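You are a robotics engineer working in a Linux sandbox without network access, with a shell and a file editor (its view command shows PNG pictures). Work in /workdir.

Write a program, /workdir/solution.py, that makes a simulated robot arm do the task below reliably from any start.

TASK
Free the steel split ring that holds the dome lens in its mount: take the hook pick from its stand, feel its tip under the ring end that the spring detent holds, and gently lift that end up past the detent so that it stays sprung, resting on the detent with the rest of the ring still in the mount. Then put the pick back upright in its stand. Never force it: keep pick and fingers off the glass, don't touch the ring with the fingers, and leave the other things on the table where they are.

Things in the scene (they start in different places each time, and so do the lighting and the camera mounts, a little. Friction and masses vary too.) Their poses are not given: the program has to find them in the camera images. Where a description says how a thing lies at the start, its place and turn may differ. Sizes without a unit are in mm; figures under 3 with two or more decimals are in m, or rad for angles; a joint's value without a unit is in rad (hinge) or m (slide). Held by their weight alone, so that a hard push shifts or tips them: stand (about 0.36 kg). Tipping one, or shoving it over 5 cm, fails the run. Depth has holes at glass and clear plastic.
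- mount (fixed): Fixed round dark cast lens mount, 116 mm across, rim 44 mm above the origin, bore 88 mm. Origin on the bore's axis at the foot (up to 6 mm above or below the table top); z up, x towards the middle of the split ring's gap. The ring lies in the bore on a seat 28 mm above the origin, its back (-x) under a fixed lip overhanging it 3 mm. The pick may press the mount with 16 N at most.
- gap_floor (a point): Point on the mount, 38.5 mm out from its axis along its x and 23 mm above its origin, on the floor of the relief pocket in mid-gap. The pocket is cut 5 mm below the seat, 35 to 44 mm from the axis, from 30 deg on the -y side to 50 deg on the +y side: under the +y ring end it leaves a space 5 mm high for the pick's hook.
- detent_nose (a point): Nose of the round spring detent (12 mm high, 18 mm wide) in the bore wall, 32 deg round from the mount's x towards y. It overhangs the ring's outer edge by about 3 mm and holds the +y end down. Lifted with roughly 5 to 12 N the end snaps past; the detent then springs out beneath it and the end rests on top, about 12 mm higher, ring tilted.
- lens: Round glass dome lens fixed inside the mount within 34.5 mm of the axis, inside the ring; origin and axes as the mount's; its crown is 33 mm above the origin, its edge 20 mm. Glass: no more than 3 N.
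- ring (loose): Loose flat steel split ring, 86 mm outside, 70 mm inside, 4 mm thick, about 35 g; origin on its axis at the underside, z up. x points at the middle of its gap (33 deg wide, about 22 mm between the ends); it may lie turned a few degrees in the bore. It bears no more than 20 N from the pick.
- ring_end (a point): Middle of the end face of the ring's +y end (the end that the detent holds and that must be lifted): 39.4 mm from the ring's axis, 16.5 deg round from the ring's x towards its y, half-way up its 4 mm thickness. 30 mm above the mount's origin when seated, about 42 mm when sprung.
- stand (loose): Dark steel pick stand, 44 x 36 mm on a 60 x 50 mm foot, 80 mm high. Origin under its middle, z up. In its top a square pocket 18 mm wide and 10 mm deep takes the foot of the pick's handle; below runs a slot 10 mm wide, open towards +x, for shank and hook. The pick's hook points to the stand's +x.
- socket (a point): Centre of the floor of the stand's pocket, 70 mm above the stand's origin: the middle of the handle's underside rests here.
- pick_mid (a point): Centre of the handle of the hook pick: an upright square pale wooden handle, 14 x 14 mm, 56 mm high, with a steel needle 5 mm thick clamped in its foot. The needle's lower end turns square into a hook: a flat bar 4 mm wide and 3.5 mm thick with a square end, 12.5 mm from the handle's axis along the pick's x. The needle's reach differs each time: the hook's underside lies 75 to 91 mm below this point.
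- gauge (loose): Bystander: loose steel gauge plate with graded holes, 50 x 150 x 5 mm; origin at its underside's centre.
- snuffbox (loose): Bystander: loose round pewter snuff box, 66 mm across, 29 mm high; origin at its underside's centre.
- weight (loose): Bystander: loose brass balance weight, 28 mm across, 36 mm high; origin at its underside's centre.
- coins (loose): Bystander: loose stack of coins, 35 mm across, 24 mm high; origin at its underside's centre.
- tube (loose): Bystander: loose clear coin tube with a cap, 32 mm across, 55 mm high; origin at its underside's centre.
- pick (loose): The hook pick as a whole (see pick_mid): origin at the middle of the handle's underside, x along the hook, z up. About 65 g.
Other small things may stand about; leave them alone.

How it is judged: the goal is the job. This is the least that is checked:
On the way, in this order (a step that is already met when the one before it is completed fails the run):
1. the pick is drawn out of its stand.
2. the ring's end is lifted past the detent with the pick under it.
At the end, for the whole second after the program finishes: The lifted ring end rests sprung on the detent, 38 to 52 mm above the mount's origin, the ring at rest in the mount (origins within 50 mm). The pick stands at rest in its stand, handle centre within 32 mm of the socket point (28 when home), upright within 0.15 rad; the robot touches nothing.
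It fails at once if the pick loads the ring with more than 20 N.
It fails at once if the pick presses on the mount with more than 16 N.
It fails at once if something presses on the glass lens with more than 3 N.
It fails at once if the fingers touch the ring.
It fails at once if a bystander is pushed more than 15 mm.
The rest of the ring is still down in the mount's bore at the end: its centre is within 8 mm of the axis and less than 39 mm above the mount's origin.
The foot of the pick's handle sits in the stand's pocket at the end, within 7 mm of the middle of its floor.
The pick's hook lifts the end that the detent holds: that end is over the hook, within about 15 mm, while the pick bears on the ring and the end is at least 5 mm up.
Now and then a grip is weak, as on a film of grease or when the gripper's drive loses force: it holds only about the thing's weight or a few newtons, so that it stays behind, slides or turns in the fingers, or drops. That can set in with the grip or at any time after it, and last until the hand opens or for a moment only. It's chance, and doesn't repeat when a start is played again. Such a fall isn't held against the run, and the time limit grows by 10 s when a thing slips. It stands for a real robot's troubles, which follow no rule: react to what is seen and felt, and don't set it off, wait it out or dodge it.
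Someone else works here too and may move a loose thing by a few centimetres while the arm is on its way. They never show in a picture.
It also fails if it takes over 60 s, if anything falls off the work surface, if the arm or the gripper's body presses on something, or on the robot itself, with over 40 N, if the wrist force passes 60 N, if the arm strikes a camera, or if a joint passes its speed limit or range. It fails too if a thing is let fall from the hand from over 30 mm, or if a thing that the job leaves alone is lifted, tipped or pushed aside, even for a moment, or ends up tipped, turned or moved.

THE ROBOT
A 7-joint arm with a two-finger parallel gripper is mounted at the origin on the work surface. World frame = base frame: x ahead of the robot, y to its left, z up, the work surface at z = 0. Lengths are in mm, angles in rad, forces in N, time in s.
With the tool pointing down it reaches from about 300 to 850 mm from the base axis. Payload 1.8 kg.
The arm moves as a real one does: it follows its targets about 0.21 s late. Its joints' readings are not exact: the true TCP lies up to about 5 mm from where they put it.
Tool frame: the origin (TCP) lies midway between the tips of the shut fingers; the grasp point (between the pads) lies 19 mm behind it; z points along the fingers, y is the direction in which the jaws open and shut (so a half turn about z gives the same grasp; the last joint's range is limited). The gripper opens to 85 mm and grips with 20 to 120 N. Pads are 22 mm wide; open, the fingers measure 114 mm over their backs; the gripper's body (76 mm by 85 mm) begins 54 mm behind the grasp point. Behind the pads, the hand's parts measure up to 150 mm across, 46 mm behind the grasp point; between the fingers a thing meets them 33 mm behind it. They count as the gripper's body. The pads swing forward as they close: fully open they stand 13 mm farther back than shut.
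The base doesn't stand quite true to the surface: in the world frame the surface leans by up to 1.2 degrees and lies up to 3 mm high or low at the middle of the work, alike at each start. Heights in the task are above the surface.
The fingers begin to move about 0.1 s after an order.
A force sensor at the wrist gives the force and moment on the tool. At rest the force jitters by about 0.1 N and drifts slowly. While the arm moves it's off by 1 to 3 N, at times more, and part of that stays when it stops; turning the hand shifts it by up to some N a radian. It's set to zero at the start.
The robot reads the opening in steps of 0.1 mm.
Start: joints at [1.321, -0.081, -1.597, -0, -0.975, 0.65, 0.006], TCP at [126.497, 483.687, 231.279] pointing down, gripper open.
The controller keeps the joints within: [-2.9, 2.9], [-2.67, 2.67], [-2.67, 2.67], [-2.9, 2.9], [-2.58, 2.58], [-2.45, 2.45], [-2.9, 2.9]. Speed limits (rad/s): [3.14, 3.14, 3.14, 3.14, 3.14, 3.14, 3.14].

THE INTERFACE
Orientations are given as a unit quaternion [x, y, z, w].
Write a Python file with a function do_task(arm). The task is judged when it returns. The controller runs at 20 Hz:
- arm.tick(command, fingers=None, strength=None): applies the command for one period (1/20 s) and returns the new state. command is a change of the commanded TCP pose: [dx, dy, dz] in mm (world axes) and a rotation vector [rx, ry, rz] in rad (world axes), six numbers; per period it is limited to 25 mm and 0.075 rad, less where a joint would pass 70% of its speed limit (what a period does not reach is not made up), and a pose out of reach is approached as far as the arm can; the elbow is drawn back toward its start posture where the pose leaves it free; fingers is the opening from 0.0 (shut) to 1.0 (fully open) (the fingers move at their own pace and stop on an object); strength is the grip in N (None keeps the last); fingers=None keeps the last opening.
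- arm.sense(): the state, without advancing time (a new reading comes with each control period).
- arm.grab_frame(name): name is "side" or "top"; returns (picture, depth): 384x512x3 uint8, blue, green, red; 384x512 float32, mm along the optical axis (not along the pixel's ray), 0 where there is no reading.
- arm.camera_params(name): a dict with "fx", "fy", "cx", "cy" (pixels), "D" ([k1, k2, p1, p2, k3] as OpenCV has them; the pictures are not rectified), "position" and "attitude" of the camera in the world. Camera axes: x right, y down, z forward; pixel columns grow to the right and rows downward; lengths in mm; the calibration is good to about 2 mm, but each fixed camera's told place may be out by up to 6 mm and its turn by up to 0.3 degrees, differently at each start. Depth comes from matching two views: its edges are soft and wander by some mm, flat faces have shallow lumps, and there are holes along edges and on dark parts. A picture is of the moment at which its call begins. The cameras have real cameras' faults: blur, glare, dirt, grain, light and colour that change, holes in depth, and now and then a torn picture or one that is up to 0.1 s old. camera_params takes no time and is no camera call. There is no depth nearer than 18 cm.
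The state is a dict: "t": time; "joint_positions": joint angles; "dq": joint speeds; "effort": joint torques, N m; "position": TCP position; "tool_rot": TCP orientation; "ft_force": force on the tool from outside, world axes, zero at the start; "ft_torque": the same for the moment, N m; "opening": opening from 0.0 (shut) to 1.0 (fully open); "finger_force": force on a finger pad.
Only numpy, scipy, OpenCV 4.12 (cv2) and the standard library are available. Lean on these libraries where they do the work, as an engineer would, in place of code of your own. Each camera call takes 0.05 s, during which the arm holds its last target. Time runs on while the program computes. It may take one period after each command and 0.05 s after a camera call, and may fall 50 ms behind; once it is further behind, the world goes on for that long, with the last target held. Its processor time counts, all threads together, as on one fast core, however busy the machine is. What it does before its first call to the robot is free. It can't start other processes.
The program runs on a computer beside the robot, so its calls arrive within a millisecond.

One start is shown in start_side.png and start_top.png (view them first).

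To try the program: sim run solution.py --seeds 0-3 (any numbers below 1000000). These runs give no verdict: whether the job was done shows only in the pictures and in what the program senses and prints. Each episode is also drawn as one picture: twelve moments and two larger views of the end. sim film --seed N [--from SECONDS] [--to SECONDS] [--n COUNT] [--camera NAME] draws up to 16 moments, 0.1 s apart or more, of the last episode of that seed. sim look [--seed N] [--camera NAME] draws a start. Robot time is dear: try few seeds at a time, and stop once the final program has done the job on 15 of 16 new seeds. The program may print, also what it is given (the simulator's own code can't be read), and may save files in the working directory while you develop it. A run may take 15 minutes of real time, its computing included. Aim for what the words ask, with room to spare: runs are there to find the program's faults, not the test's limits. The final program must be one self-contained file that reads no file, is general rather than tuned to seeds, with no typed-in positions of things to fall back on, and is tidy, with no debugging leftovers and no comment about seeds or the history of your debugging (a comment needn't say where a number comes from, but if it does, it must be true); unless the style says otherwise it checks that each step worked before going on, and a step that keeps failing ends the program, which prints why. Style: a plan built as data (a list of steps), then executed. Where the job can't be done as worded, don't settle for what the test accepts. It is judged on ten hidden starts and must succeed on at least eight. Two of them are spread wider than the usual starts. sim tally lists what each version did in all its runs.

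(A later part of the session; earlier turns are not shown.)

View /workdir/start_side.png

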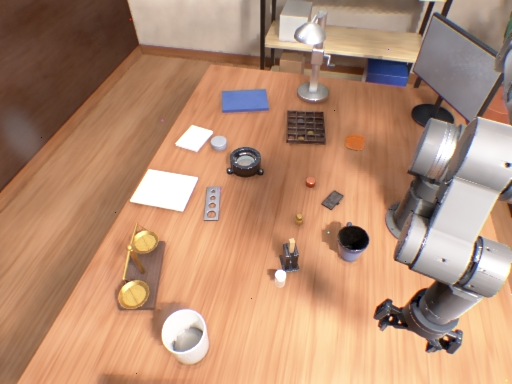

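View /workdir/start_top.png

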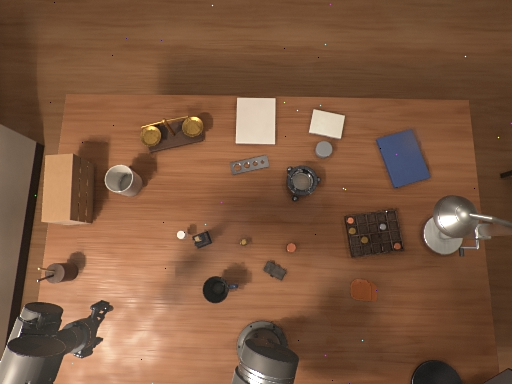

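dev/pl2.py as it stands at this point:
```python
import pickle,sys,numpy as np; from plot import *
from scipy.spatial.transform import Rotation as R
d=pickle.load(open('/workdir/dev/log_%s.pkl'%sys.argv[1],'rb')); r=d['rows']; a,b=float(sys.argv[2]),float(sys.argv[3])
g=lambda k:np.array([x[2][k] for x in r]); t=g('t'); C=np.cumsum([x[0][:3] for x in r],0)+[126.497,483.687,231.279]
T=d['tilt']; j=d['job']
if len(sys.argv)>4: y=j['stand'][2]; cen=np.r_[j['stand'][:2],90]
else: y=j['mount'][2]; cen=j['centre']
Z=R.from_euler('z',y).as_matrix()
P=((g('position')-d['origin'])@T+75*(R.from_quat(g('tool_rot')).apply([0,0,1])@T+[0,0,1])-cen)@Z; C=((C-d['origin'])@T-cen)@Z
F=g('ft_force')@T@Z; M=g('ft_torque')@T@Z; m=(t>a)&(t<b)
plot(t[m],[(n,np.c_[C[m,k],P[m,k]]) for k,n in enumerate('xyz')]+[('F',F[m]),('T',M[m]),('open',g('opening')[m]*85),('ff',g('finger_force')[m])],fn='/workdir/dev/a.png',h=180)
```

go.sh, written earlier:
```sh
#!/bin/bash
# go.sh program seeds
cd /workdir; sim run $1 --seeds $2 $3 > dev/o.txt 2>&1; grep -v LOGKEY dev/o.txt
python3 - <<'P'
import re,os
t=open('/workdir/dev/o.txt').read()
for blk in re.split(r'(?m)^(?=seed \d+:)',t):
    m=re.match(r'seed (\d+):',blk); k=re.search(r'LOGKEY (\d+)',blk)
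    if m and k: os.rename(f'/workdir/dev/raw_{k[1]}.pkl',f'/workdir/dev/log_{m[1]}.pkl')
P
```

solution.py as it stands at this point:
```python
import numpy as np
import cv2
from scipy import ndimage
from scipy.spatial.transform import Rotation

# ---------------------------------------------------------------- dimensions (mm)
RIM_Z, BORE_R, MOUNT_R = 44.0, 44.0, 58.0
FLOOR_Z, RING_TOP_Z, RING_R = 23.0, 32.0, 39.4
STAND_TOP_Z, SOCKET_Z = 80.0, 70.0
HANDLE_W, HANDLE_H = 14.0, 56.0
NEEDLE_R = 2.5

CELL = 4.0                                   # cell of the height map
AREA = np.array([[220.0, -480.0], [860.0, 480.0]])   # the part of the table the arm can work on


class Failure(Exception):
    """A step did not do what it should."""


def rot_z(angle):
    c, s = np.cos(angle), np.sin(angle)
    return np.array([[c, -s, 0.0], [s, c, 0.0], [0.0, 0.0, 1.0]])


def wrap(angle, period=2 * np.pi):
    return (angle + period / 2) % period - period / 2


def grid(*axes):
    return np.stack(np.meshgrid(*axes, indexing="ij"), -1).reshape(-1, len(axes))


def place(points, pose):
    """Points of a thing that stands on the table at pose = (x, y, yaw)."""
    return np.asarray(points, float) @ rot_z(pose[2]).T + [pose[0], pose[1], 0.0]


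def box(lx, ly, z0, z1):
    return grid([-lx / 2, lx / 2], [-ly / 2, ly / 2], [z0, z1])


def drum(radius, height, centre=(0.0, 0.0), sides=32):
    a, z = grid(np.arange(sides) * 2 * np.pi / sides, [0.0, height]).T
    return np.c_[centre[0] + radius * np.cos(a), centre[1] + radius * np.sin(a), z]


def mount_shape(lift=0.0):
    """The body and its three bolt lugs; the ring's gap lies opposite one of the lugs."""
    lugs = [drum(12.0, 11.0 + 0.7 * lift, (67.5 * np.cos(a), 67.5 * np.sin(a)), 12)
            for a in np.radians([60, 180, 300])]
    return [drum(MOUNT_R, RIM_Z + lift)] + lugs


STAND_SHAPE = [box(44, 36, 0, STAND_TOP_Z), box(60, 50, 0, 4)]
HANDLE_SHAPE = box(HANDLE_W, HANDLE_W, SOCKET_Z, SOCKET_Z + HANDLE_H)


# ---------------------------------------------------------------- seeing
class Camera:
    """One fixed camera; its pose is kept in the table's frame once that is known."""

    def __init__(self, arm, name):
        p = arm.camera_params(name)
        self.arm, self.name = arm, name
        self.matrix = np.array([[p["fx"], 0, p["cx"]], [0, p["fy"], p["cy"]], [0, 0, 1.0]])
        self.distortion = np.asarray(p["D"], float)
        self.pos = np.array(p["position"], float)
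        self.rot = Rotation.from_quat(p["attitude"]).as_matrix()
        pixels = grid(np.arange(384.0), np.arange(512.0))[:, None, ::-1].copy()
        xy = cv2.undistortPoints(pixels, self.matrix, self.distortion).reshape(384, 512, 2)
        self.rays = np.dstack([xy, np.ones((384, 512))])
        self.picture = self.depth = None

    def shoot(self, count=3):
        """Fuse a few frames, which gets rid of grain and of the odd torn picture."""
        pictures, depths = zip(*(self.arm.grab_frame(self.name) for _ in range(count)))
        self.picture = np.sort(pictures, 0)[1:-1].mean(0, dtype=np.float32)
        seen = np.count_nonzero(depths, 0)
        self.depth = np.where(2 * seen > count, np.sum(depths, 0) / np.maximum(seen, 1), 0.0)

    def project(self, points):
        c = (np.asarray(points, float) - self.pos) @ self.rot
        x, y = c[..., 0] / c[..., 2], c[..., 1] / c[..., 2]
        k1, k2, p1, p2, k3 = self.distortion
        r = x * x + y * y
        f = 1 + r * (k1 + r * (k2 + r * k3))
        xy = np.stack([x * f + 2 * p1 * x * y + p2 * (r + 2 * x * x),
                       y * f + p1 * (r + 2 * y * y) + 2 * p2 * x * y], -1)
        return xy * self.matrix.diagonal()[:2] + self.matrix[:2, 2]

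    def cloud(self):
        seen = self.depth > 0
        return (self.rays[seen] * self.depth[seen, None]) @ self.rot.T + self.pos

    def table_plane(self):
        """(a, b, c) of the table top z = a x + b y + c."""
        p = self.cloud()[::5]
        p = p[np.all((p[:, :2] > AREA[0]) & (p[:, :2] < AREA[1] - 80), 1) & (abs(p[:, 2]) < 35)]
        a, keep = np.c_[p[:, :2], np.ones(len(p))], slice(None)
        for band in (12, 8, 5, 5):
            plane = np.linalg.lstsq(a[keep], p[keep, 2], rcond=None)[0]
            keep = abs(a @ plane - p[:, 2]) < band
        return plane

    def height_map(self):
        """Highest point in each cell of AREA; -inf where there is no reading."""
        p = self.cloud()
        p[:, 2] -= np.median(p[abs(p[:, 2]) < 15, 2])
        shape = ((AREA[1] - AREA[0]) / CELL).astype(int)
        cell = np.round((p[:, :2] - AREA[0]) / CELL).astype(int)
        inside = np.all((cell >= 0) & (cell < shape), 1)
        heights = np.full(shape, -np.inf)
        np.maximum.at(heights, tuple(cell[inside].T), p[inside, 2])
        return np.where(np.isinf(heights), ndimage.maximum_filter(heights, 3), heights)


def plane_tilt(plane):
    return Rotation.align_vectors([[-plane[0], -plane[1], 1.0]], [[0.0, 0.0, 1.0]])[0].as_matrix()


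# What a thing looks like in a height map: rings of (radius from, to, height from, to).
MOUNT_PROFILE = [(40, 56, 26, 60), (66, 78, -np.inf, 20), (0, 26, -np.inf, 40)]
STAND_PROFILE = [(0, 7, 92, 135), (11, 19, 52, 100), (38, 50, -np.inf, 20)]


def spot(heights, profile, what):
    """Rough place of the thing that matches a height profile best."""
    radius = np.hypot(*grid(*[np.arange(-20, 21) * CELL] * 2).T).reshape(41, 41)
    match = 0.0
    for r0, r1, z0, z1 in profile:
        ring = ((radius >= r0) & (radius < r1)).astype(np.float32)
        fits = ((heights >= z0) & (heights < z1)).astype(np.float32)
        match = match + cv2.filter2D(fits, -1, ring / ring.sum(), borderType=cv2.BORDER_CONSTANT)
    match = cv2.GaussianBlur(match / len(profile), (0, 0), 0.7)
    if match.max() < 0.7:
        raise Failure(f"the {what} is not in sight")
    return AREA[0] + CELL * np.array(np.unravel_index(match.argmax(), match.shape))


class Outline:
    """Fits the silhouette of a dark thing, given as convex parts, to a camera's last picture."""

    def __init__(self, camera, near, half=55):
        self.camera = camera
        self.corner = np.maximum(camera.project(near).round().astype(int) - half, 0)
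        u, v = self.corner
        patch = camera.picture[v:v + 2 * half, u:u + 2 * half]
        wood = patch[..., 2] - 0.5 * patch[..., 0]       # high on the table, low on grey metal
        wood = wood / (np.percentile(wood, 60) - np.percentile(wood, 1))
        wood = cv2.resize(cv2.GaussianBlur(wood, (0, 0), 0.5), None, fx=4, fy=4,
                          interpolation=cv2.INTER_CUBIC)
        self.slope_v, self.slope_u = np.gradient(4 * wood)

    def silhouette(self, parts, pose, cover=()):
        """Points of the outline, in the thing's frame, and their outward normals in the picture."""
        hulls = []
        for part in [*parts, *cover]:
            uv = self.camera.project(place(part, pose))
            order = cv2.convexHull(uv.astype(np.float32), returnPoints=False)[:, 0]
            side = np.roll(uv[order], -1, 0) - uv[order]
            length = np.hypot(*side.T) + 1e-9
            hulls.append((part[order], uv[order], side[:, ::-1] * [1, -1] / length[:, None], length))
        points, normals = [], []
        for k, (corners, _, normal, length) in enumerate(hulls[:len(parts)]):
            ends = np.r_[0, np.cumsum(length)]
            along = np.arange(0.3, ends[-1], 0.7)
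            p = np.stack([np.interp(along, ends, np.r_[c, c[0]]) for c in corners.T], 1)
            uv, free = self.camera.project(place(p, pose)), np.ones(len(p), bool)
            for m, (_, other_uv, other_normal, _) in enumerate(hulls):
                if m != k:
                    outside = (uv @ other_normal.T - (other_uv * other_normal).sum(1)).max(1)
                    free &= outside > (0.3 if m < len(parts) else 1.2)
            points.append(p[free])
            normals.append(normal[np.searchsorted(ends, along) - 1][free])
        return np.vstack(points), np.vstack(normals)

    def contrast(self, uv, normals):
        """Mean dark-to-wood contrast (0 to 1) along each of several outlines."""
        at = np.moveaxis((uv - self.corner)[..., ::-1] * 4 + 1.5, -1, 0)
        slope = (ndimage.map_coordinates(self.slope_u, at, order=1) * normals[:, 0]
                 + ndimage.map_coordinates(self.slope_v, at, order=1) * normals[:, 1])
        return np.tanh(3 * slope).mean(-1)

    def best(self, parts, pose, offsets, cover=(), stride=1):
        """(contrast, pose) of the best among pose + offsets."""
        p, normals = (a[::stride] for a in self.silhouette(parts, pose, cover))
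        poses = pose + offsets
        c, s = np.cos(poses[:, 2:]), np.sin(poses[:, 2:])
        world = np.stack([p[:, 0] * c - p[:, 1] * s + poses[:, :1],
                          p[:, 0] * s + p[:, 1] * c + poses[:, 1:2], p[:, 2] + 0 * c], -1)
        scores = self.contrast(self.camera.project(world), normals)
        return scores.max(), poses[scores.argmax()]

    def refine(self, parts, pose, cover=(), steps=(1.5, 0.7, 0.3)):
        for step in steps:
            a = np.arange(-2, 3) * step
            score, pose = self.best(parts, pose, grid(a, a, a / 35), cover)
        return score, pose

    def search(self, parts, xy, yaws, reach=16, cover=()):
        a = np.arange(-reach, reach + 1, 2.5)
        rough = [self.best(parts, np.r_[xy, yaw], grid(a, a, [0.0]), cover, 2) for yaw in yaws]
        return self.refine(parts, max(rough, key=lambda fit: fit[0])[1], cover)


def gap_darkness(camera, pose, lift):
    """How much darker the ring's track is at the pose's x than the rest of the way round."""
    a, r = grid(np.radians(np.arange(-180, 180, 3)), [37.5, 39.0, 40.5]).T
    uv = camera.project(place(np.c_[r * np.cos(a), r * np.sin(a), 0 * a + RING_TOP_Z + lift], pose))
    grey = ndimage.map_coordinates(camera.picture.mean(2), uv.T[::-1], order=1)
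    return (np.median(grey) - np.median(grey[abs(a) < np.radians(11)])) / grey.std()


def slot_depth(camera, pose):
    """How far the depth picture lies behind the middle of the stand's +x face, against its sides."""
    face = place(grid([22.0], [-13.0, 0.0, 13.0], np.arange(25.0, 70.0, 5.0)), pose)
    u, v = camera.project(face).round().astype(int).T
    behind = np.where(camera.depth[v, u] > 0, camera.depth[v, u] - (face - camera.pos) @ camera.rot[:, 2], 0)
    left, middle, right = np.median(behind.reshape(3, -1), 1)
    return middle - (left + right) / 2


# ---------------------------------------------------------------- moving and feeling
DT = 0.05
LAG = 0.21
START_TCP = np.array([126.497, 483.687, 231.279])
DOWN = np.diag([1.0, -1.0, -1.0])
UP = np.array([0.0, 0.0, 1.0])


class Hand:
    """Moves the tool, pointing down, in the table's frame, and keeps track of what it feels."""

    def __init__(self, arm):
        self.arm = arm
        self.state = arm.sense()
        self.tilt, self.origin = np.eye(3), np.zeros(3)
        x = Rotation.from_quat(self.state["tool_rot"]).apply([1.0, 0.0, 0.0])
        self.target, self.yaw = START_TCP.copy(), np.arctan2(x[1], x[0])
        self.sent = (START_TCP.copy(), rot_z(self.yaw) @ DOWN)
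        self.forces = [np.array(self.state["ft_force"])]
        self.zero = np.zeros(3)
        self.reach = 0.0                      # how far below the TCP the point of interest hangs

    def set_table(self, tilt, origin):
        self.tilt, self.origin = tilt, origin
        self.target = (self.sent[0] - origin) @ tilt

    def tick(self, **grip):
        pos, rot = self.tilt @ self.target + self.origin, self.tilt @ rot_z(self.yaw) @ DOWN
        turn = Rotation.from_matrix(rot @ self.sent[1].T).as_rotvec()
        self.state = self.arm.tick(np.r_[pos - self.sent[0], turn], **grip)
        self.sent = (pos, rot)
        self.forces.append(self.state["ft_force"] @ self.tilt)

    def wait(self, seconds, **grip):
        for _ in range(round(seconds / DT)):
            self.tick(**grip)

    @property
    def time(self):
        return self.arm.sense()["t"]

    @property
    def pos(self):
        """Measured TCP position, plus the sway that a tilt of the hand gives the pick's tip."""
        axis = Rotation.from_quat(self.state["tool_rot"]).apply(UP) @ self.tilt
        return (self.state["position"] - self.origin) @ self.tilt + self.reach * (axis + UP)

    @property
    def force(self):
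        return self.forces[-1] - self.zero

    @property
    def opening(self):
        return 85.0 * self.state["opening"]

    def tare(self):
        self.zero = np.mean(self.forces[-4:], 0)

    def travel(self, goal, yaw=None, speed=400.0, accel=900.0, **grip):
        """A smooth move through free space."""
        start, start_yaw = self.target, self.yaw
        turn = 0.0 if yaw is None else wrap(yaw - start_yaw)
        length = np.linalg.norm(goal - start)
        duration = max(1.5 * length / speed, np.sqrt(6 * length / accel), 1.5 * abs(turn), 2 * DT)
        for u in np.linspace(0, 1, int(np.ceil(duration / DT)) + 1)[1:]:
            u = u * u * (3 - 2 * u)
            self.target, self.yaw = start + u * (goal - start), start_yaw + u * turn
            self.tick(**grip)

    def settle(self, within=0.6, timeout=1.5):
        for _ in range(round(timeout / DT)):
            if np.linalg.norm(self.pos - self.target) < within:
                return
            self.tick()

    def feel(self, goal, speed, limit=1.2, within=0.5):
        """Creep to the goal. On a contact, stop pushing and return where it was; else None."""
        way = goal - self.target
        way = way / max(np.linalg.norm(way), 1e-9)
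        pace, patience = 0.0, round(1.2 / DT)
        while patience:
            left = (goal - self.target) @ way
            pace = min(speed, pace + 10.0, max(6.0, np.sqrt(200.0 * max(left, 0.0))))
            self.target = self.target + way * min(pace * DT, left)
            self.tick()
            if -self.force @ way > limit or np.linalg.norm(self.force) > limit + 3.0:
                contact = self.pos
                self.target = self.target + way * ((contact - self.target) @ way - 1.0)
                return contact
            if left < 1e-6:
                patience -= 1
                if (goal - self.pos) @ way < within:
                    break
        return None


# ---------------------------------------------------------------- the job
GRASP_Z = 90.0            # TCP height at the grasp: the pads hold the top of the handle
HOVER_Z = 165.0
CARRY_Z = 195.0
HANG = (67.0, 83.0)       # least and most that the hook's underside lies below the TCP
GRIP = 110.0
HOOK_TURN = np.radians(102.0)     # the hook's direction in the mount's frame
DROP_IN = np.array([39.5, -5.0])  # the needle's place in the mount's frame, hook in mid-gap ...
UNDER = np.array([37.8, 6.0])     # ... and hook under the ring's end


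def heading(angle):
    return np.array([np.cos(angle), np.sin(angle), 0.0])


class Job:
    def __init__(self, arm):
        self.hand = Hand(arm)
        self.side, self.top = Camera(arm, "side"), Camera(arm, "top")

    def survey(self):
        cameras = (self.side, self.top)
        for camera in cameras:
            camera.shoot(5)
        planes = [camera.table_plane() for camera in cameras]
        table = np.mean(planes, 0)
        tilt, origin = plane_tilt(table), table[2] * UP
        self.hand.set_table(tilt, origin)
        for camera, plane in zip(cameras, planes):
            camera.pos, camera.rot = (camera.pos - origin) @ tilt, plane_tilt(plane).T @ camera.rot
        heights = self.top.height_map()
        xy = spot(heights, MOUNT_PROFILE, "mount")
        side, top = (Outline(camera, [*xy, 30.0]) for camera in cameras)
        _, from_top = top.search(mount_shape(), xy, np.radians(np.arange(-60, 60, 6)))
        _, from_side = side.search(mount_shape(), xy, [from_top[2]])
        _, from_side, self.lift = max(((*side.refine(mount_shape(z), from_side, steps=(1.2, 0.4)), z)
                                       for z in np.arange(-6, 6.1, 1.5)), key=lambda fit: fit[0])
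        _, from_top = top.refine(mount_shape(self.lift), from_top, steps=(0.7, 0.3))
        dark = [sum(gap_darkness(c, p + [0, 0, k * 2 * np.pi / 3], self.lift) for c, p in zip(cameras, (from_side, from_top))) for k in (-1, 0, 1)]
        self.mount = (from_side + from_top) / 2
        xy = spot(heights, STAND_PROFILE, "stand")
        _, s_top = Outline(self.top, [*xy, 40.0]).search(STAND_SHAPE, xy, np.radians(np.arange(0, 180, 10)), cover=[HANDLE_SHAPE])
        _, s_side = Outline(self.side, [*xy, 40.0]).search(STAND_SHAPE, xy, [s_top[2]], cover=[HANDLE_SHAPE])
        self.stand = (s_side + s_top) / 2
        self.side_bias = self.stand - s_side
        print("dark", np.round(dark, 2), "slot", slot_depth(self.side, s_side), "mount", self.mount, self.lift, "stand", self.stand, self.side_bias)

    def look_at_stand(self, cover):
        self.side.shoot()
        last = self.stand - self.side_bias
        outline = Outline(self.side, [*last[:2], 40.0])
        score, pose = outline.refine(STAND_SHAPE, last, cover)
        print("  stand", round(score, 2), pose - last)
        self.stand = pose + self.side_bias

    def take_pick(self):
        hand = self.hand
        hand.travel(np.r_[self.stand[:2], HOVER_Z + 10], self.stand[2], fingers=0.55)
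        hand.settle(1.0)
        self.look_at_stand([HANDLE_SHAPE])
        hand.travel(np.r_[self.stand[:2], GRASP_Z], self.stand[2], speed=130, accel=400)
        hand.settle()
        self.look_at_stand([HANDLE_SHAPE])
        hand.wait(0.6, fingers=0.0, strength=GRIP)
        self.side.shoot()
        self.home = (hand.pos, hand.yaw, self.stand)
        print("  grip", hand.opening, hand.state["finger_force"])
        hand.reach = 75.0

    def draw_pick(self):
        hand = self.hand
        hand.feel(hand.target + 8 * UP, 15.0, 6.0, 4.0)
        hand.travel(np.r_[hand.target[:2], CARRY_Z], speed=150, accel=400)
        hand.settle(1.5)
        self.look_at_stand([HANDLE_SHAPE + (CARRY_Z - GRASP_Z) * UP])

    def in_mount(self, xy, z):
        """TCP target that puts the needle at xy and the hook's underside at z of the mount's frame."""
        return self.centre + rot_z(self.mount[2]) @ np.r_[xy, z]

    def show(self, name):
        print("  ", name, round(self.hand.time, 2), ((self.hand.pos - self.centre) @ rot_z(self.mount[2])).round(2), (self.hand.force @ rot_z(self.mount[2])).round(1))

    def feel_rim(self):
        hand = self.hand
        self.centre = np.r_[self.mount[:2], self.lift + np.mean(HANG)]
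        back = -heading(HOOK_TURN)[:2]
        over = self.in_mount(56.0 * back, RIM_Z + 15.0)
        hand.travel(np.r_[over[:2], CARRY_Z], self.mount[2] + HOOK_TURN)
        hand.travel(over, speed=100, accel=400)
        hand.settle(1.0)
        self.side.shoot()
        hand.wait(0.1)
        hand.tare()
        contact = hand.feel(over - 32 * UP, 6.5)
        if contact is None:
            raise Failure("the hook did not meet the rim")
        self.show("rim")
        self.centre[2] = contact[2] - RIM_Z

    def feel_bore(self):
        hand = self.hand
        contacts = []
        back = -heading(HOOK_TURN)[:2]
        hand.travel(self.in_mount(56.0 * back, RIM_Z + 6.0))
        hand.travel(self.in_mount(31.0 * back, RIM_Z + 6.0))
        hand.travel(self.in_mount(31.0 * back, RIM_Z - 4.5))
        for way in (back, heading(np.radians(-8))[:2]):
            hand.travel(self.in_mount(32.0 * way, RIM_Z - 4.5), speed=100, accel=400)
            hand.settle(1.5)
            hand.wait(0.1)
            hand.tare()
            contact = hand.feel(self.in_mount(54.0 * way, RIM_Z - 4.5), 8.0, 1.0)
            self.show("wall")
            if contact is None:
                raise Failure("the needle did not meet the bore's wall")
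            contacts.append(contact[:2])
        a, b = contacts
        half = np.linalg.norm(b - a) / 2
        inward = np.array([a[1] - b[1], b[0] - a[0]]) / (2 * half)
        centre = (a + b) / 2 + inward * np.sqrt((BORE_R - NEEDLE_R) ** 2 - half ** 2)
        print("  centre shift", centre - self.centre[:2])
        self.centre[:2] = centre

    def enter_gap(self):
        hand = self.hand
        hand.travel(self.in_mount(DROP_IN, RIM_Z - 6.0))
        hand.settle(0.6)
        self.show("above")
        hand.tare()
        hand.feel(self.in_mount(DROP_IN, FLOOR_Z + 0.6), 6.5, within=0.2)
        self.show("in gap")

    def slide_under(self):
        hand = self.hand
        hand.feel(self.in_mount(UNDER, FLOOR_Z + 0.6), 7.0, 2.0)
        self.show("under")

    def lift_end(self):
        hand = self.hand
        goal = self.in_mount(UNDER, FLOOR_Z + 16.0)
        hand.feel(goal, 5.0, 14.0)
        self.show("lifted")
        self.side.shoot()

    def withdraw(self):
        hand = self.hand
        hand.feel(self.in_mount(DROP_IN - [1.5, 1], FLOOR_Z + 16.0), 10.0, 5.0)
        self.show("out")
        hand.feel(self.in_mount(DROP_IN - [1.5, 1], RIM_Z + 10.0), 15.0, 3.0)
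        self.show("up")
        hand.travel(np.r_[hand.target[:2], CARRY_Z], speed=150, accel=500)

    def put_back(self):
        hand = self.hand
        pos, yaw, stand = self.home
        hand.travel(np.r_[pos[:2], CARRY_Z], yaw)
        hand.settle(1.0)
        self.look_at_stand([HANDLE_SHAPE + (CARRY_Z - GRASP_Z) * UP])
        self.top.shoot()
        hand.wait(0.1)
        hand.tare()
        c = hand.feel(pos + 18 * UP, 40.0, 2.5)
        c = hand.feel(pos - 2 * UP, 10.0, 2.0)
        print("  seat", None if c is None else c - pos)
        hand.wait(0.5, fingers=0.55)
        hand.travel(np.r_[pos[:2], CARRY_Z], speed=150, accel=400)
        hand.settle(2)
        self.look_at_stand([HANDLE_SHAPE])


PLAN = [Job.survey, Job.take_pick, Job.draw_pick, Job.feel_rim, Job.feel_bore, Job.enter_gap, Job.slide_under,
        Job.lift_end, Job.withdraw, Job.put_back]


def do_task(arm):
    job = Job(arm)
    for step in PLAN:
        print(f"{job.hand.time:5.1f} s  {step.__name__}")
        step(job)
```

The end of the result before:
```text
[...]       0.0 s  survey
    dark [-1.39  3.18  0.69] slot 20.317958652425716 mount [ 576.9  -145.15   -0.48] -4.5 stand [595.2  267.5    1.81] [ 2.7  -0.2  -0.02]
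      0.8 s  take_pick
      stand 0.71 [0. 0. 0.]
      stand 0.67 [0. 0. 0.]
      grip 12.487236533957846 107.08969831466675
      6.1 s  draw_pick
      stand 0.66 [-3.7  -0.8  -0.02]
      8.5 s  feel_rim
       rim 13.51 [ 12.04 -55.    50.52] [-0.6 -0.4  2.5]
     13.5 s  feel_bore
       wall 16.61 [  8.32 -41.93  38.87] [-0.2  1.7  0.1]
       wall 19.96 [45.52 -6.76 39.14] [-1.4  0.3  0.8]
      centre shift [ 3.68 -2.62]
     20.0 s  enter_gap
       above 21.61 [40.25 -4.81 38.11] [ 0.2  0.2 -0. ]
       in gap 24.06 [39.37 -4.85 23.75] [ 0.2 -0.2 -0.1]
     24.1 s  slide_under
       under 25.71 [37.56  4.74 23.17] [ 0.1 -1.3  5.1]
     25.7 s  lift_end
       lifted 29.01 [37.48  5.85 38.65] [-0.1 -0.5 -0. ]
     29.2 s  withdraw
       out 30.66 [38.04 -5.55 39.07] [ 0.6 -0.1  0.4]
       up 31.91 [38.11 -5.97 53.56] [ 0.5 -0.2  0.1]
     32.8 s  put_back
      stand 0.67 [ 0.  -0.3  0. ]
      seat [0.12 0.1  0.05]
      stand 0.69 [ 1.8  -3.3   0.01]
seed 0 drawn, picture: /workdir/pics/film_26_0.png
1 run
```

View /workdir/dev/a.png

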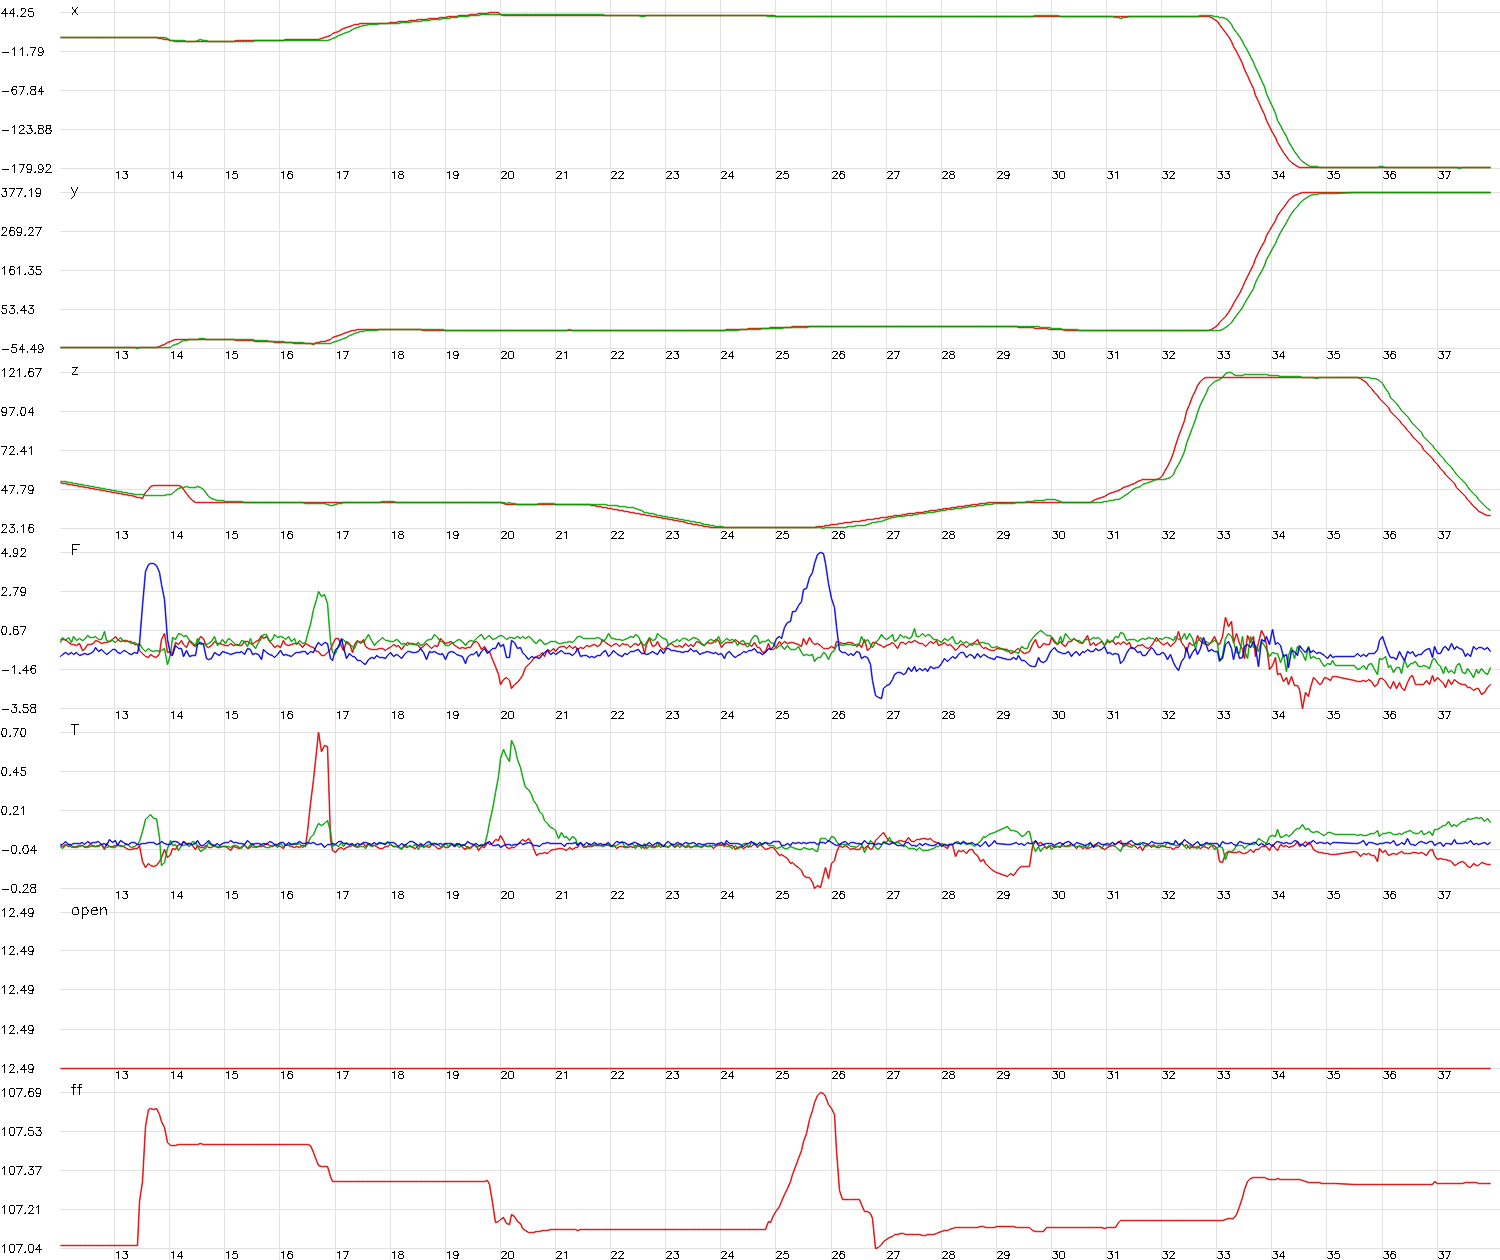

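```bash
cd /workdir/dev; python3 pl2.py 0 19.3 32.2; cat > lv.py <<'E'
import sys; sys.path.insert(0,'/workdir')
import pickle,numpy as np,cv2, solution as S
np.set_printoptions(precision=2,suppress=True,linewidth=170)
class Fake:
    def __init__(s,d): s.d=d; s.q=[]
    def camera_params(s,n): return s.d['cams'][n]
    def grab_frame(s,n): return s.q.pop(0)
def load(seed):
    d=pickle.load(open('/workdir/dev/log_%s.pkl'%seed,'rb')); G=[]
    for n,st,f in d['frames']:
        if G and G[-1][0]==n and st['t']-G[-1][3]<0.075: G[-1][2].append(f); G[-1][3]=st['t']
        else: G.append([n,st,[f],st['t']])
    d['G']=G; d['fake']=Fake(d); d['C']={n:S.Camera(d['fake'],n) for n in('side','top')}
    for n,c in d['C'].items(): c.pos,c.rot=d['cam'][n]
    return d
def cam(d,g):
    c=d['C'][g[0]]; d['fake'].q=list(g[2]); c.shoot(len(g[2])); return c
def crop(c,p,w=26,h=26,k=7,pic=None):
    u,v=c.project(p).round().astype(int); pic=c.picture if pic is None else pic
    return cv2.resize(pic[v-h:v+h,u-w:u+w].clip(0,255).astype(np.uint8),None,fx=k,fy=k,interpolation=cv2.INTER_CUBIC),lambda x:(c.project(x)-[u-w,v-h])*k+k/2-.5
E
cat > v3.py <<'E'
from lv import *
rows=[]
for s in sys.argv[1:]:
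    d=load(s); r=[]; m=d['job']['mount']
    for n in ('side','top'):
        G=[g for g in d['G'] if g[0]==n]
        for g in (G[0],G[-1]): r.append(crop(cam(d,g),[*m[:2],30],k=7 if len(sys.argv)<7 else 4)[0])
    rows.append(np.hstack(r))
cv2.imwrite('b.png',np.vstack(rows))
E
python3 v3.py 0
```

View /workdir/dev/a.png

View /workdir/dev/b.png

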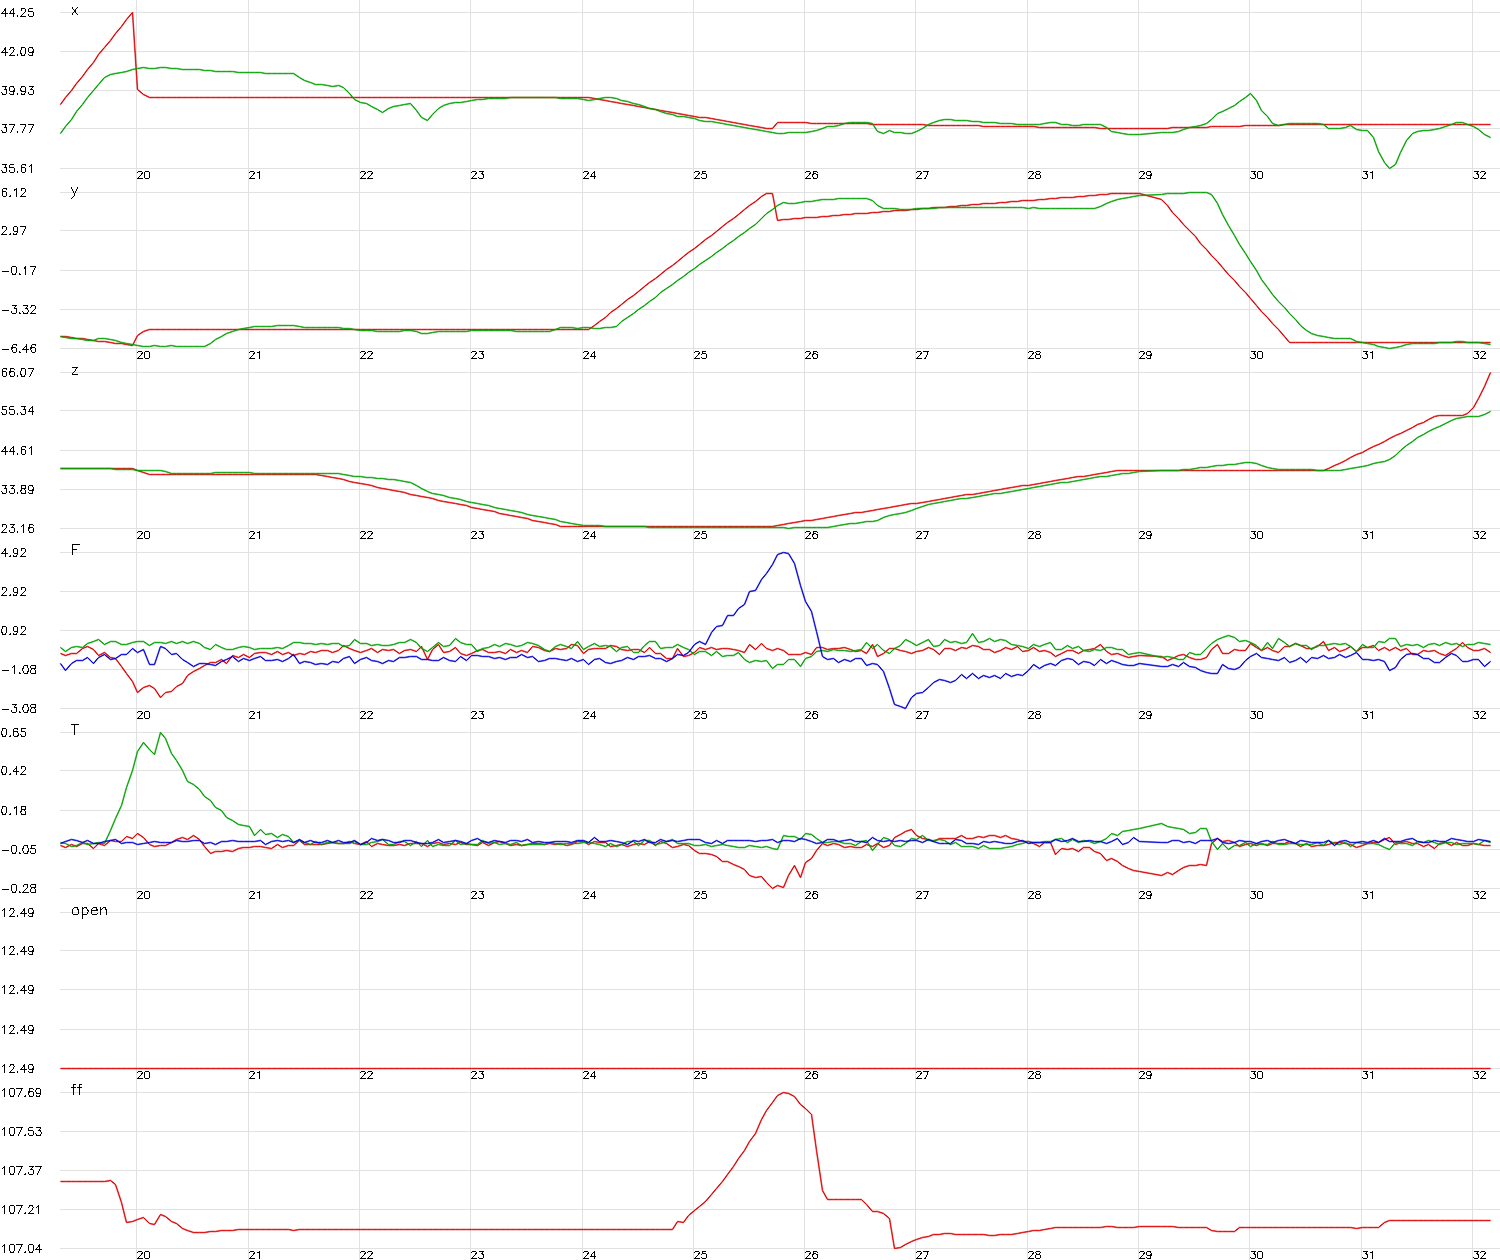

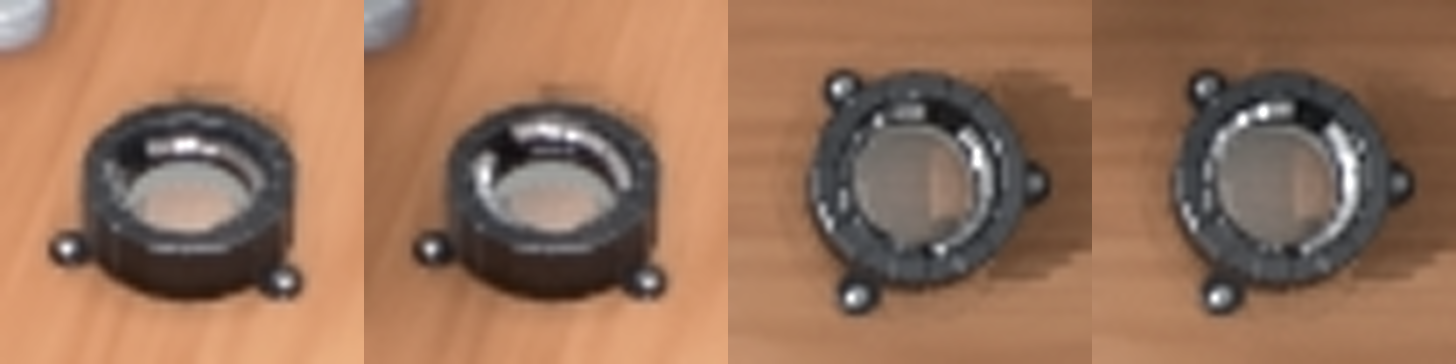

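```bash
cd /workdir; python3 - <<'E'
s=open('solution.py').read()
s=s.replace('''        print("  stand", round(score, 2), pose - last)
''','''        if score < 0.55:
            score, pose = outline.search(STAND_SHAPE, last[:2], last[2] + np.radians(np.arange(-30, 31, 10)), 65, cover)
        print("  stand", round(score, 2), pose - last)
''')
s=s.replace('''        hand.travel(np.r_[self.stand[:2], GRASP_Z], self.stand[2], speed=130''','''        hand.travel(np.r_[self.stand[:2], HOVER_Z + 10], self.stand[2])
        hand.travel(np.r_[self.stand[:2], GRASP_Z], self.stand[2], speed=130''')
s=s.replace('''        hand.feel(self.in_mount(DROP_IN, FLOOR_Z + 0.6), 6.5, within=0.2)
        self.show("in gap")
''','''        c = hand.feel(self.in_mount(DROP_IN, FLOOR_Z - 2.5), 6.0, within=0.2)
        self.show("in gap")
        if c is None or abs(c[2] - self.centre[2] - FLOOR_Z) > 2:
            raise Failure("no floor")
        self.centre[2] = c[2] - FLOOR_Z
        hand.target = self.in_mount(DROP_IN, FLOOR_Z + 0.4)
''')
s=s.replace("hand.feel(self.in_mount(UNDER, FLOOR_Z + 0.6), 7.0, 2.0)","hand.feel(self.in_mount(UNDER, FLOOR_Z + 0.4), 7.0, 4.0)")
s=s.replace('''        hand.travel(np.r_[pos[:2], CARRY_Z], yaw)
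''','''        self.side.shoot()
        hand.travel(np.r_[pos[:2], CARRY_Z], yaw)
''')
s=s.replace('''        self.top.shoot()
        hand.wait(0.1)''','''        self.top.shoot()
        if np.linalg.norm(self.stand[:2] - stand[:2]) > 8:
            raise Failure("stand moved")
        hand.wait(0.1)''')
s=s.replace('''        step(job)
''','''        try:
            step(job)
            if step not in (Job.survey, Job.put_back) and job.hand.opening < 8:
                raise Failure("lost")
        except Failure as e:
            print("FAIL", e)
            job.hand.wait(1)
            job.side.shoot(); job.top.shoot()
            return
''')
open('solution.py','w').write(s)
E
dev/go.sh dev/run.py 1-8
```

```text
seed 1: ran (36.9 s, 0.6 s of it while the program computed)
  peaks (forces smoothed over 0.04 s; joint_speed as a share of its limit): {'wrist_N': 6.87, 'joint_speed': 0.34}
  printed:
      0.1 s  survey
    dark [-1.33  4.26 -0.41] slot 10.397507833014743 mount [490.8  176.     0.44] -4.5 stand [476.2   52.35   1.48] [-2.5  -0.15 -0.01]
      0.8 s  take_pick
      stand 0.61 [0.   0.   0.01]
      stand 0.54 [-0.3   0.4  -0.01]
      grip 12.364812646370023 107.20641732215881
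      6.4 s  draw_pick
      stand 0.62 [-8.9   0.4   0.02]
      8.9 s  feel_rim
       rim 13.44 [ 11.9  -54.77  49.16] [-0.6  0.1  2.9]
     13.4 s  feel_bore
       wall 16.79 [  9.38 -44.35  39.46] [-0.2  1.6  0.2]
       wall 19.89 [44.11 -6.14 39.3 ] [-1.2 -0.1 -0.2]
      centre shift [ 3.9  -1.91]
     19.9 s  enter_gap
       above 21.24 [40.   -4.97 38.03] [ 0.1 -0.5 -0. ]
       in gap 24.04 [39.77 -5.29 23.  ] [-0.3  0.2  3.4]
     24.0 s  slide_under
       under 24.49 [40.04 -4.72 22.96] [-0.2 -0.9  7.3]
     24.5 s  lift_end
       lifted 28.54 [37.8   5.76 38.64] [-0.2 -0.4  0. ]
     28.7 s  withdraw
       out 30.14 [37.31 -5.53 38.99] [-0.2  0.3  0.1]
       up 31.39 [38.23 -6.15 53.59] [-0.1  0.1  0.2]
     32.3 s  put_back
      stand 0.62 [ 0.  -0.3  0. ]
    FAIL stand moved
seed 2: ran (42.75 s, 0.25 s of it while the program computed)
  peaks (forces smoothed over 0.04 s; joint_speed as a share of its limit): {'wrist_N': 6.25, 'joint_speed': 0.3}
  printed:
      0.0 s  survey
    dark [-1.01  3.72  0.25] slot 8.91980818612194 mount [632.65 -97.2   -0.4 ] 4.5 stand [440.1  116.15   1.13] [-0.4  -0.75 -0.01]
      0.8 s  take_pick
      stand 0.74 [0. 0. 0.]
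      stand 0.69 [-0.4   0.   -0.02]
      grip 12.364812646370023 107.10298418998718
      5.9 s  draw_pick
      stand 0.72 [0.3  0.   0.01]
      8.2 s  feel_rim
       rim 13.95 [ 11.95 -55.03  43.59] [-0.3 -0.   2.9]
     13.9 s  feel_bore
       wall 17.25 [  8.81 -43.61  38.99] [-0.2  1.5  0.1]
       wall 19.65 [38.34 -5.27 39.23] [-1.1  0.  -0.1]
      centre shift [-4.4  -2.32]
     19.6 s  enter_gap
       above 20.8 [40.09 -5.01 38.08] [ 0.  -0.2 -0.1]
       in gap 23.6 [39.79 -5.08 22.93] [-0.6 -0.3  3.2]
     23.6 s  slide_under
       under 24.85 [38.82  2.   22.95] [ 0.2 -1.5  7. ]
     24.9 s  lift_end
       lifted 28.3 [37.74  5.92 38.67] [-0.1 -0.3 -0.1]
     28.4 s  withdraw
       out 29.85 [37.95 -5.51 39.09] [-0.1 -0.   0.1]
       up 31.1 [38.14 -6.01 53.57] [ 0.1 -0.1  0.1]
     32.0 s  put_back
      stand 0.72 [0.   0.3  0.01]
      seat [ 0.18  0.01 -0.  ]
      stand 0.74 [ 0.3 -0.3  0. ]
seed 3: ran (44.98 s, 0.33 s of it while the program computed)
  peaks (forces smoothed over 0.04 s; joint_speed as a share of its limit): {'wrist_N': 7.2, 'joint_speed': 0.37}
  printed:
      0.0 s  survey
    dark [-2.09  4.24  1.69] slot 7.486429128018472 mount [401.2  201.8    0.08] 4.5 stand [ 412.75 -115.1     1.24] [ 1.55 -2.7  -0.02]
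      0.8 s  take_pick
      stand 0.7 [ 0.  -0.3  0. ]
      stand 0.68 [0.3  0.   0.01]
      grip 12.364812646370023 107.16442108154297
      6.6 s  draw_pick
      stand 0.69 [-3.3   1.5  -0.02]
      8.9 s  feel_rim
       rim 15.35 [ 11.62 -54.66  37.26] [ 0.2 -0.1  2.5]
     15.3 s  feel_bore
       wall 18.45 [  9.16 -42.01  39.3 ] [-0.1  1.9 -0.4]
       wall 21.65 [44.89 -6.79 39.29] [-1.3  0.2  0.2]
      centre shift [ 3.88 -0.52]
     21.6 s  enter_gap
       above 23.3 [40.18 -4.89 38.08] [0.3 0.2 0. ]
       in gap 26.0 [39.68 -4.81 23.31] [0.  0.  1.6]
     26.0 s  slide_under
       under 26.7 [39.19 -1.9  22.99] [ 0.1 -1.5  7.1]
     26.7 s  lift_end
       lifted 30.45 [37.59  5.71 38.61] [-0.1 -0.7 -0.3]
     30.6 s  withdraw
       out 32.05 [37.95 -5.62 39.06] [ 0.   0.1 -0.1]
       up 33.3 [38.06 -5.82 53.52] [0.  0.1 0. ]
     34.2 s  put_back
      stand 0.7 [0. 0. 0.]
      seat [ 0.13 -0.1   0.  ]
      stand 0.69 [ 0.4  -0.3   0.02]
seed 4: ran (40.81 s, 0.31 s of it while the program computed)
  peaks (forces smoothed over 0.04 s; joint_speed as a share of its limit): {'wrist_N': 15.88, 'joint_speed': 0.29}
  printed:
      0.0 s  survey
    dark [-1.32  2.97  0.1 ] slot 4.463872295682563 mount [646.6  -15.2   -0.42] 6.0 stand [489.35  97.     1.26] [-2.05  3.7  -0.01]
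      0.7 s  take_pick
      stand 0.69 [0.3 0.  0. ]
      stand 0.59 [0.7  1.   0.03]
      grip 12.487236533957846 109.74469515611418
      6.1 s  draw_pick
      stand 0.57 [-5.    0.5   0.03]
      8.7 s  feel_rim
       rim 14.82 [ 11.76 -55.13  38.61] [ 0.  -0.3  3.2]
     14.8 s  feel_bore
       wall 18.07 [  9.91 -43.05  39.56] [-0.2  1.5  0.2]
       wall 21.43 [46.06 -6.69 39.27] [-1.2  0.2  0.3]
      centre shift [ 3.66 -3.67]
     21.4 s  enter_gap
       above 22.93 [39.89 -4.83 38.04] [ 0.2 -0.2  0.1]
       in gap 25.68 [39.65 -4.71 23.22] [-0.3 -0.2  2.8]
     25.7 s  slide_under
       under 26.32 [39.49 -2.48 22.97] [ 0.1 -1.5  7.3]
     26.3 s  lift_end
       lifted 30.18 [37.74  5.62 38.74] [-0.2 -0.3 -0.4]
     30.3 s  withdraw
       out 31.73 [38.05 -5.67 39.09] [-0.1  0.  -0.2]
       up 32.98 [38.14 -5.96 53.58] [-0.1 -0.1 -0.1]
     33.9 s  put_back
      stand 0.68 [-2.6   0.   -0.06]
      seat [ 0.35 -0.05 57.17]
      stand 0.67 [-0.3  -0.3  -0.01]
seed 5: ran (44.01 s, 0.31 s of it while the program computed)
  peaks (forces smoothed over 0.04 s; joint_speed as a share of its limit): {'wrist_N': 8.25, 'joint_speed': 0.26}
  printed:
      0.0 s  survey
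    dark [-3.07  3.58  0.28] slot -2.811401945629882 mount [466.85 166.6   -0.22] 1.5 stand [691.75   5.75   1.14] [ 0.05  1.95 -0.  ]
      0.8 s  take_pick
      stand 0.75 [0. 0. 0.]
      stand 0.69 [-0.3 -0.7  0. ]
      grip 12.487236533957846 107.0919120311737
      7.2 s  draw_pick
      stand 0.74 [-4.7  1.8  0. ]
      9.6 s  feel_rim
       rim 14.46 [ 11.55 -54.59  46.67] [-0.1 -0.2  1.4]
     14.5 s  feel_bore
       wall 17.56 [  9.28 -42.46  39.53] [-0.4  1.2 -0. ]
       wall 20.81 [45.17 -6.85 39.26] [-1.4  0.1  0.3]
      centre shift [ 3.68 -2.12]
     20.8 s  enter_gap
       above 22.46 [40.22 -4.6  38.04] [0.3 0.  0.2]
       in gap 25.21 [39.76 -4.94 23.02] [ 0.3 -0.3  1.3]
     25.2 s  slide_under
       under 25.71 [39.49 -3.5  22.95] [ 0.3 -1.4  7.8]
     25.7 s  lift_end
       lifted 29.66 [37.71  5.65 38.75] [-0.7 -0.4 -0.1]
     29.8 s  withdraw
       out 31.21 [38.   -5.58 39.05] [-0.4  0.  -0.1]
       up 32.46 [38.08 -5.92 53.53] [-0.2 -0.  -0. ]
     33.4 s  put_back
      stand 0.74 [0. 0. 0.]
      seat [ 0.25 -0.13 -0.02]
      stand 0.73 [ 0.3  -0.3   0.02]
seed 6: ran (43.55 s, 0.3 s of it while the program computed)
  peaks (forces smoothed over 0.04 s; joint_speed as a share of its limit): {'wrist_N': 7.29, 'joint_speed': 0.27}
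  printed:
      0.0 s  survey
    dark [-0.89  3.1   0.09] slot 11.386932892080381 mount [ 564.65 -139.     -0.13] -1.5 stand [554.3  217.65   1.41] [-0.4   0.05 -0.01]
      0.8 s  take_pick
      stand 0.66 [0. 0. 0.]
      stand 0.56 [0.3  0.3  0.02]
      grip 12.487236533957846 106.99703693389893
      6.2 s  draw_pick
      stand 0.61 [-5.   -1.5  -0.01]
      8.6 s  feel_rim
       rim 13.6 [ 11.9  -54.99  49.53] [-0.3 -0.2  2.4]
     13.6 s  feel_bore
       wall 16.9 [  9.18 -43.87  39.46] [0.2 1.1 0.2]
       wall 20.1 [44.73 -6.06 39.23] [-1.   0.1  0.4]
      centre shift [ 2.97 -3.19]
     20.1 s  enter_gap
       above 21.5 [40.06 -5.04 38.06] [-0.2  0.   0.2]
       in gap 24.2 [39.49 -5.09 23.07] [ 0.  -0.1  3.4]
     24.2 s  slide_under
       under 24.8 [39.98 -4.23 22.99] [-0.4 -1.6  7.4]
     24.8 s  lift_end
       lifted 28.8 [37.76  5.69 38.62] [ 0.2 -0.2 -0.6]
     28.9 s  withdraw
       out 30.4 [37.26 -5.6  39.  ] [ 0.2 -0.2 -0.1]
       up 31.65 [38.32 -5.91 53.61] [ 0.1 -0.1 -0.3]
     32.5 s  put_back
      stand 0.62 [-0.7  0.   0. ]
      seat [ 0.05  0.06 -0.06]
      stand 0.61 [0.3  0.7  0.01]
seed 7: ran (21.58 s, 0.33 s of it while the program computed)
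  peaks (forces smoothed over 0.04 s; joint_speed as a share of its limit): {'wrist_N': 2.73, 'joint_speed': 0.39}
  printed:
      0.0 s  survey
    dark [-1.67  3.36  0.65] slot 17.782314755624384 mount [432.6  106.7   -0.27] 6.0 stand [607.9  -71.9    1.87] [-3.7   1.   -0.01]
      0.8 s  take_pick
      stand 0.74 [0. 0. 0.]
      stand 0.71 [0. 0. 0.]
      grip 12.487236533957846 107.13011741638184
      7.2 s  draw_pick
      stand 0.73 [-3.3  0.3  0. ]
      9.7 s  feel_rim
       rim 14.5 [ 11.74 -54.77  46.94] [-0.4 -0.4  1.7]
     14.5 s  feel_bore
       wall 18.9 [ 11.17 -52.43  39.5 ] [ 0.  0. -0.]
    FAIL the needle did not meet the bore's wall
seed 8: ran (20.39 s, 0.24 s of it while the program computed)
  peaks (forces smoothed over 0.04 s; joint_speed as a share of its limit): {'wrist_N': 1.65, 'joint_speed': 0.36}
  printed:
      0.0 s  survey
    dark [-1.83  3.28  1.1 ] slot 7.132018282024887 mount [537.7  -66.     0.28] -1.5 stand [582.8  150.6    1.44] [ 0.9  -0.7  -0.01]
      0.7 s  take_pick
      stand 0.72 [0. 0. 0.]
      stand 0.69 [0.   0.3  0.01]
      grip 12.487236533957846 107.02536106109619
      6.3 s  draw_pick
      stand 0.69 [-5.   -1.1  -0.02]
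      8.7 s  feel_rim
       rim 13.44 [ 11.65 -54.94  49.11] [-0.1  0.   1.5]
     13.4 s  feel_bore
       wall 17.79 [ 11.07 -52.36  39.47] [-0.   0.2  0.2]
    FAIL the needle did not meet the bore's wall
seed 1 drawn, picture: /workdir/pics/film_34_1.png
seed 2 drawn, picture: /workdir/pics/film_34_2.png
seed 3 drawn, picture: /workdir/pics/film_34_3.png
seed 4 drawn, picture: /workdir/pics/film_34_4.png
seed 5 drawn, picture: /workdir/pics/film_34_5.png
seed 6 drawn, picture: /workdir/pics/film_34_6.png
seed 7 drawn, picture: /workdir/pics/film_34_7.png
seed 8 drawn, picture: /workdir/pics/film_34_8.png
8 run
```

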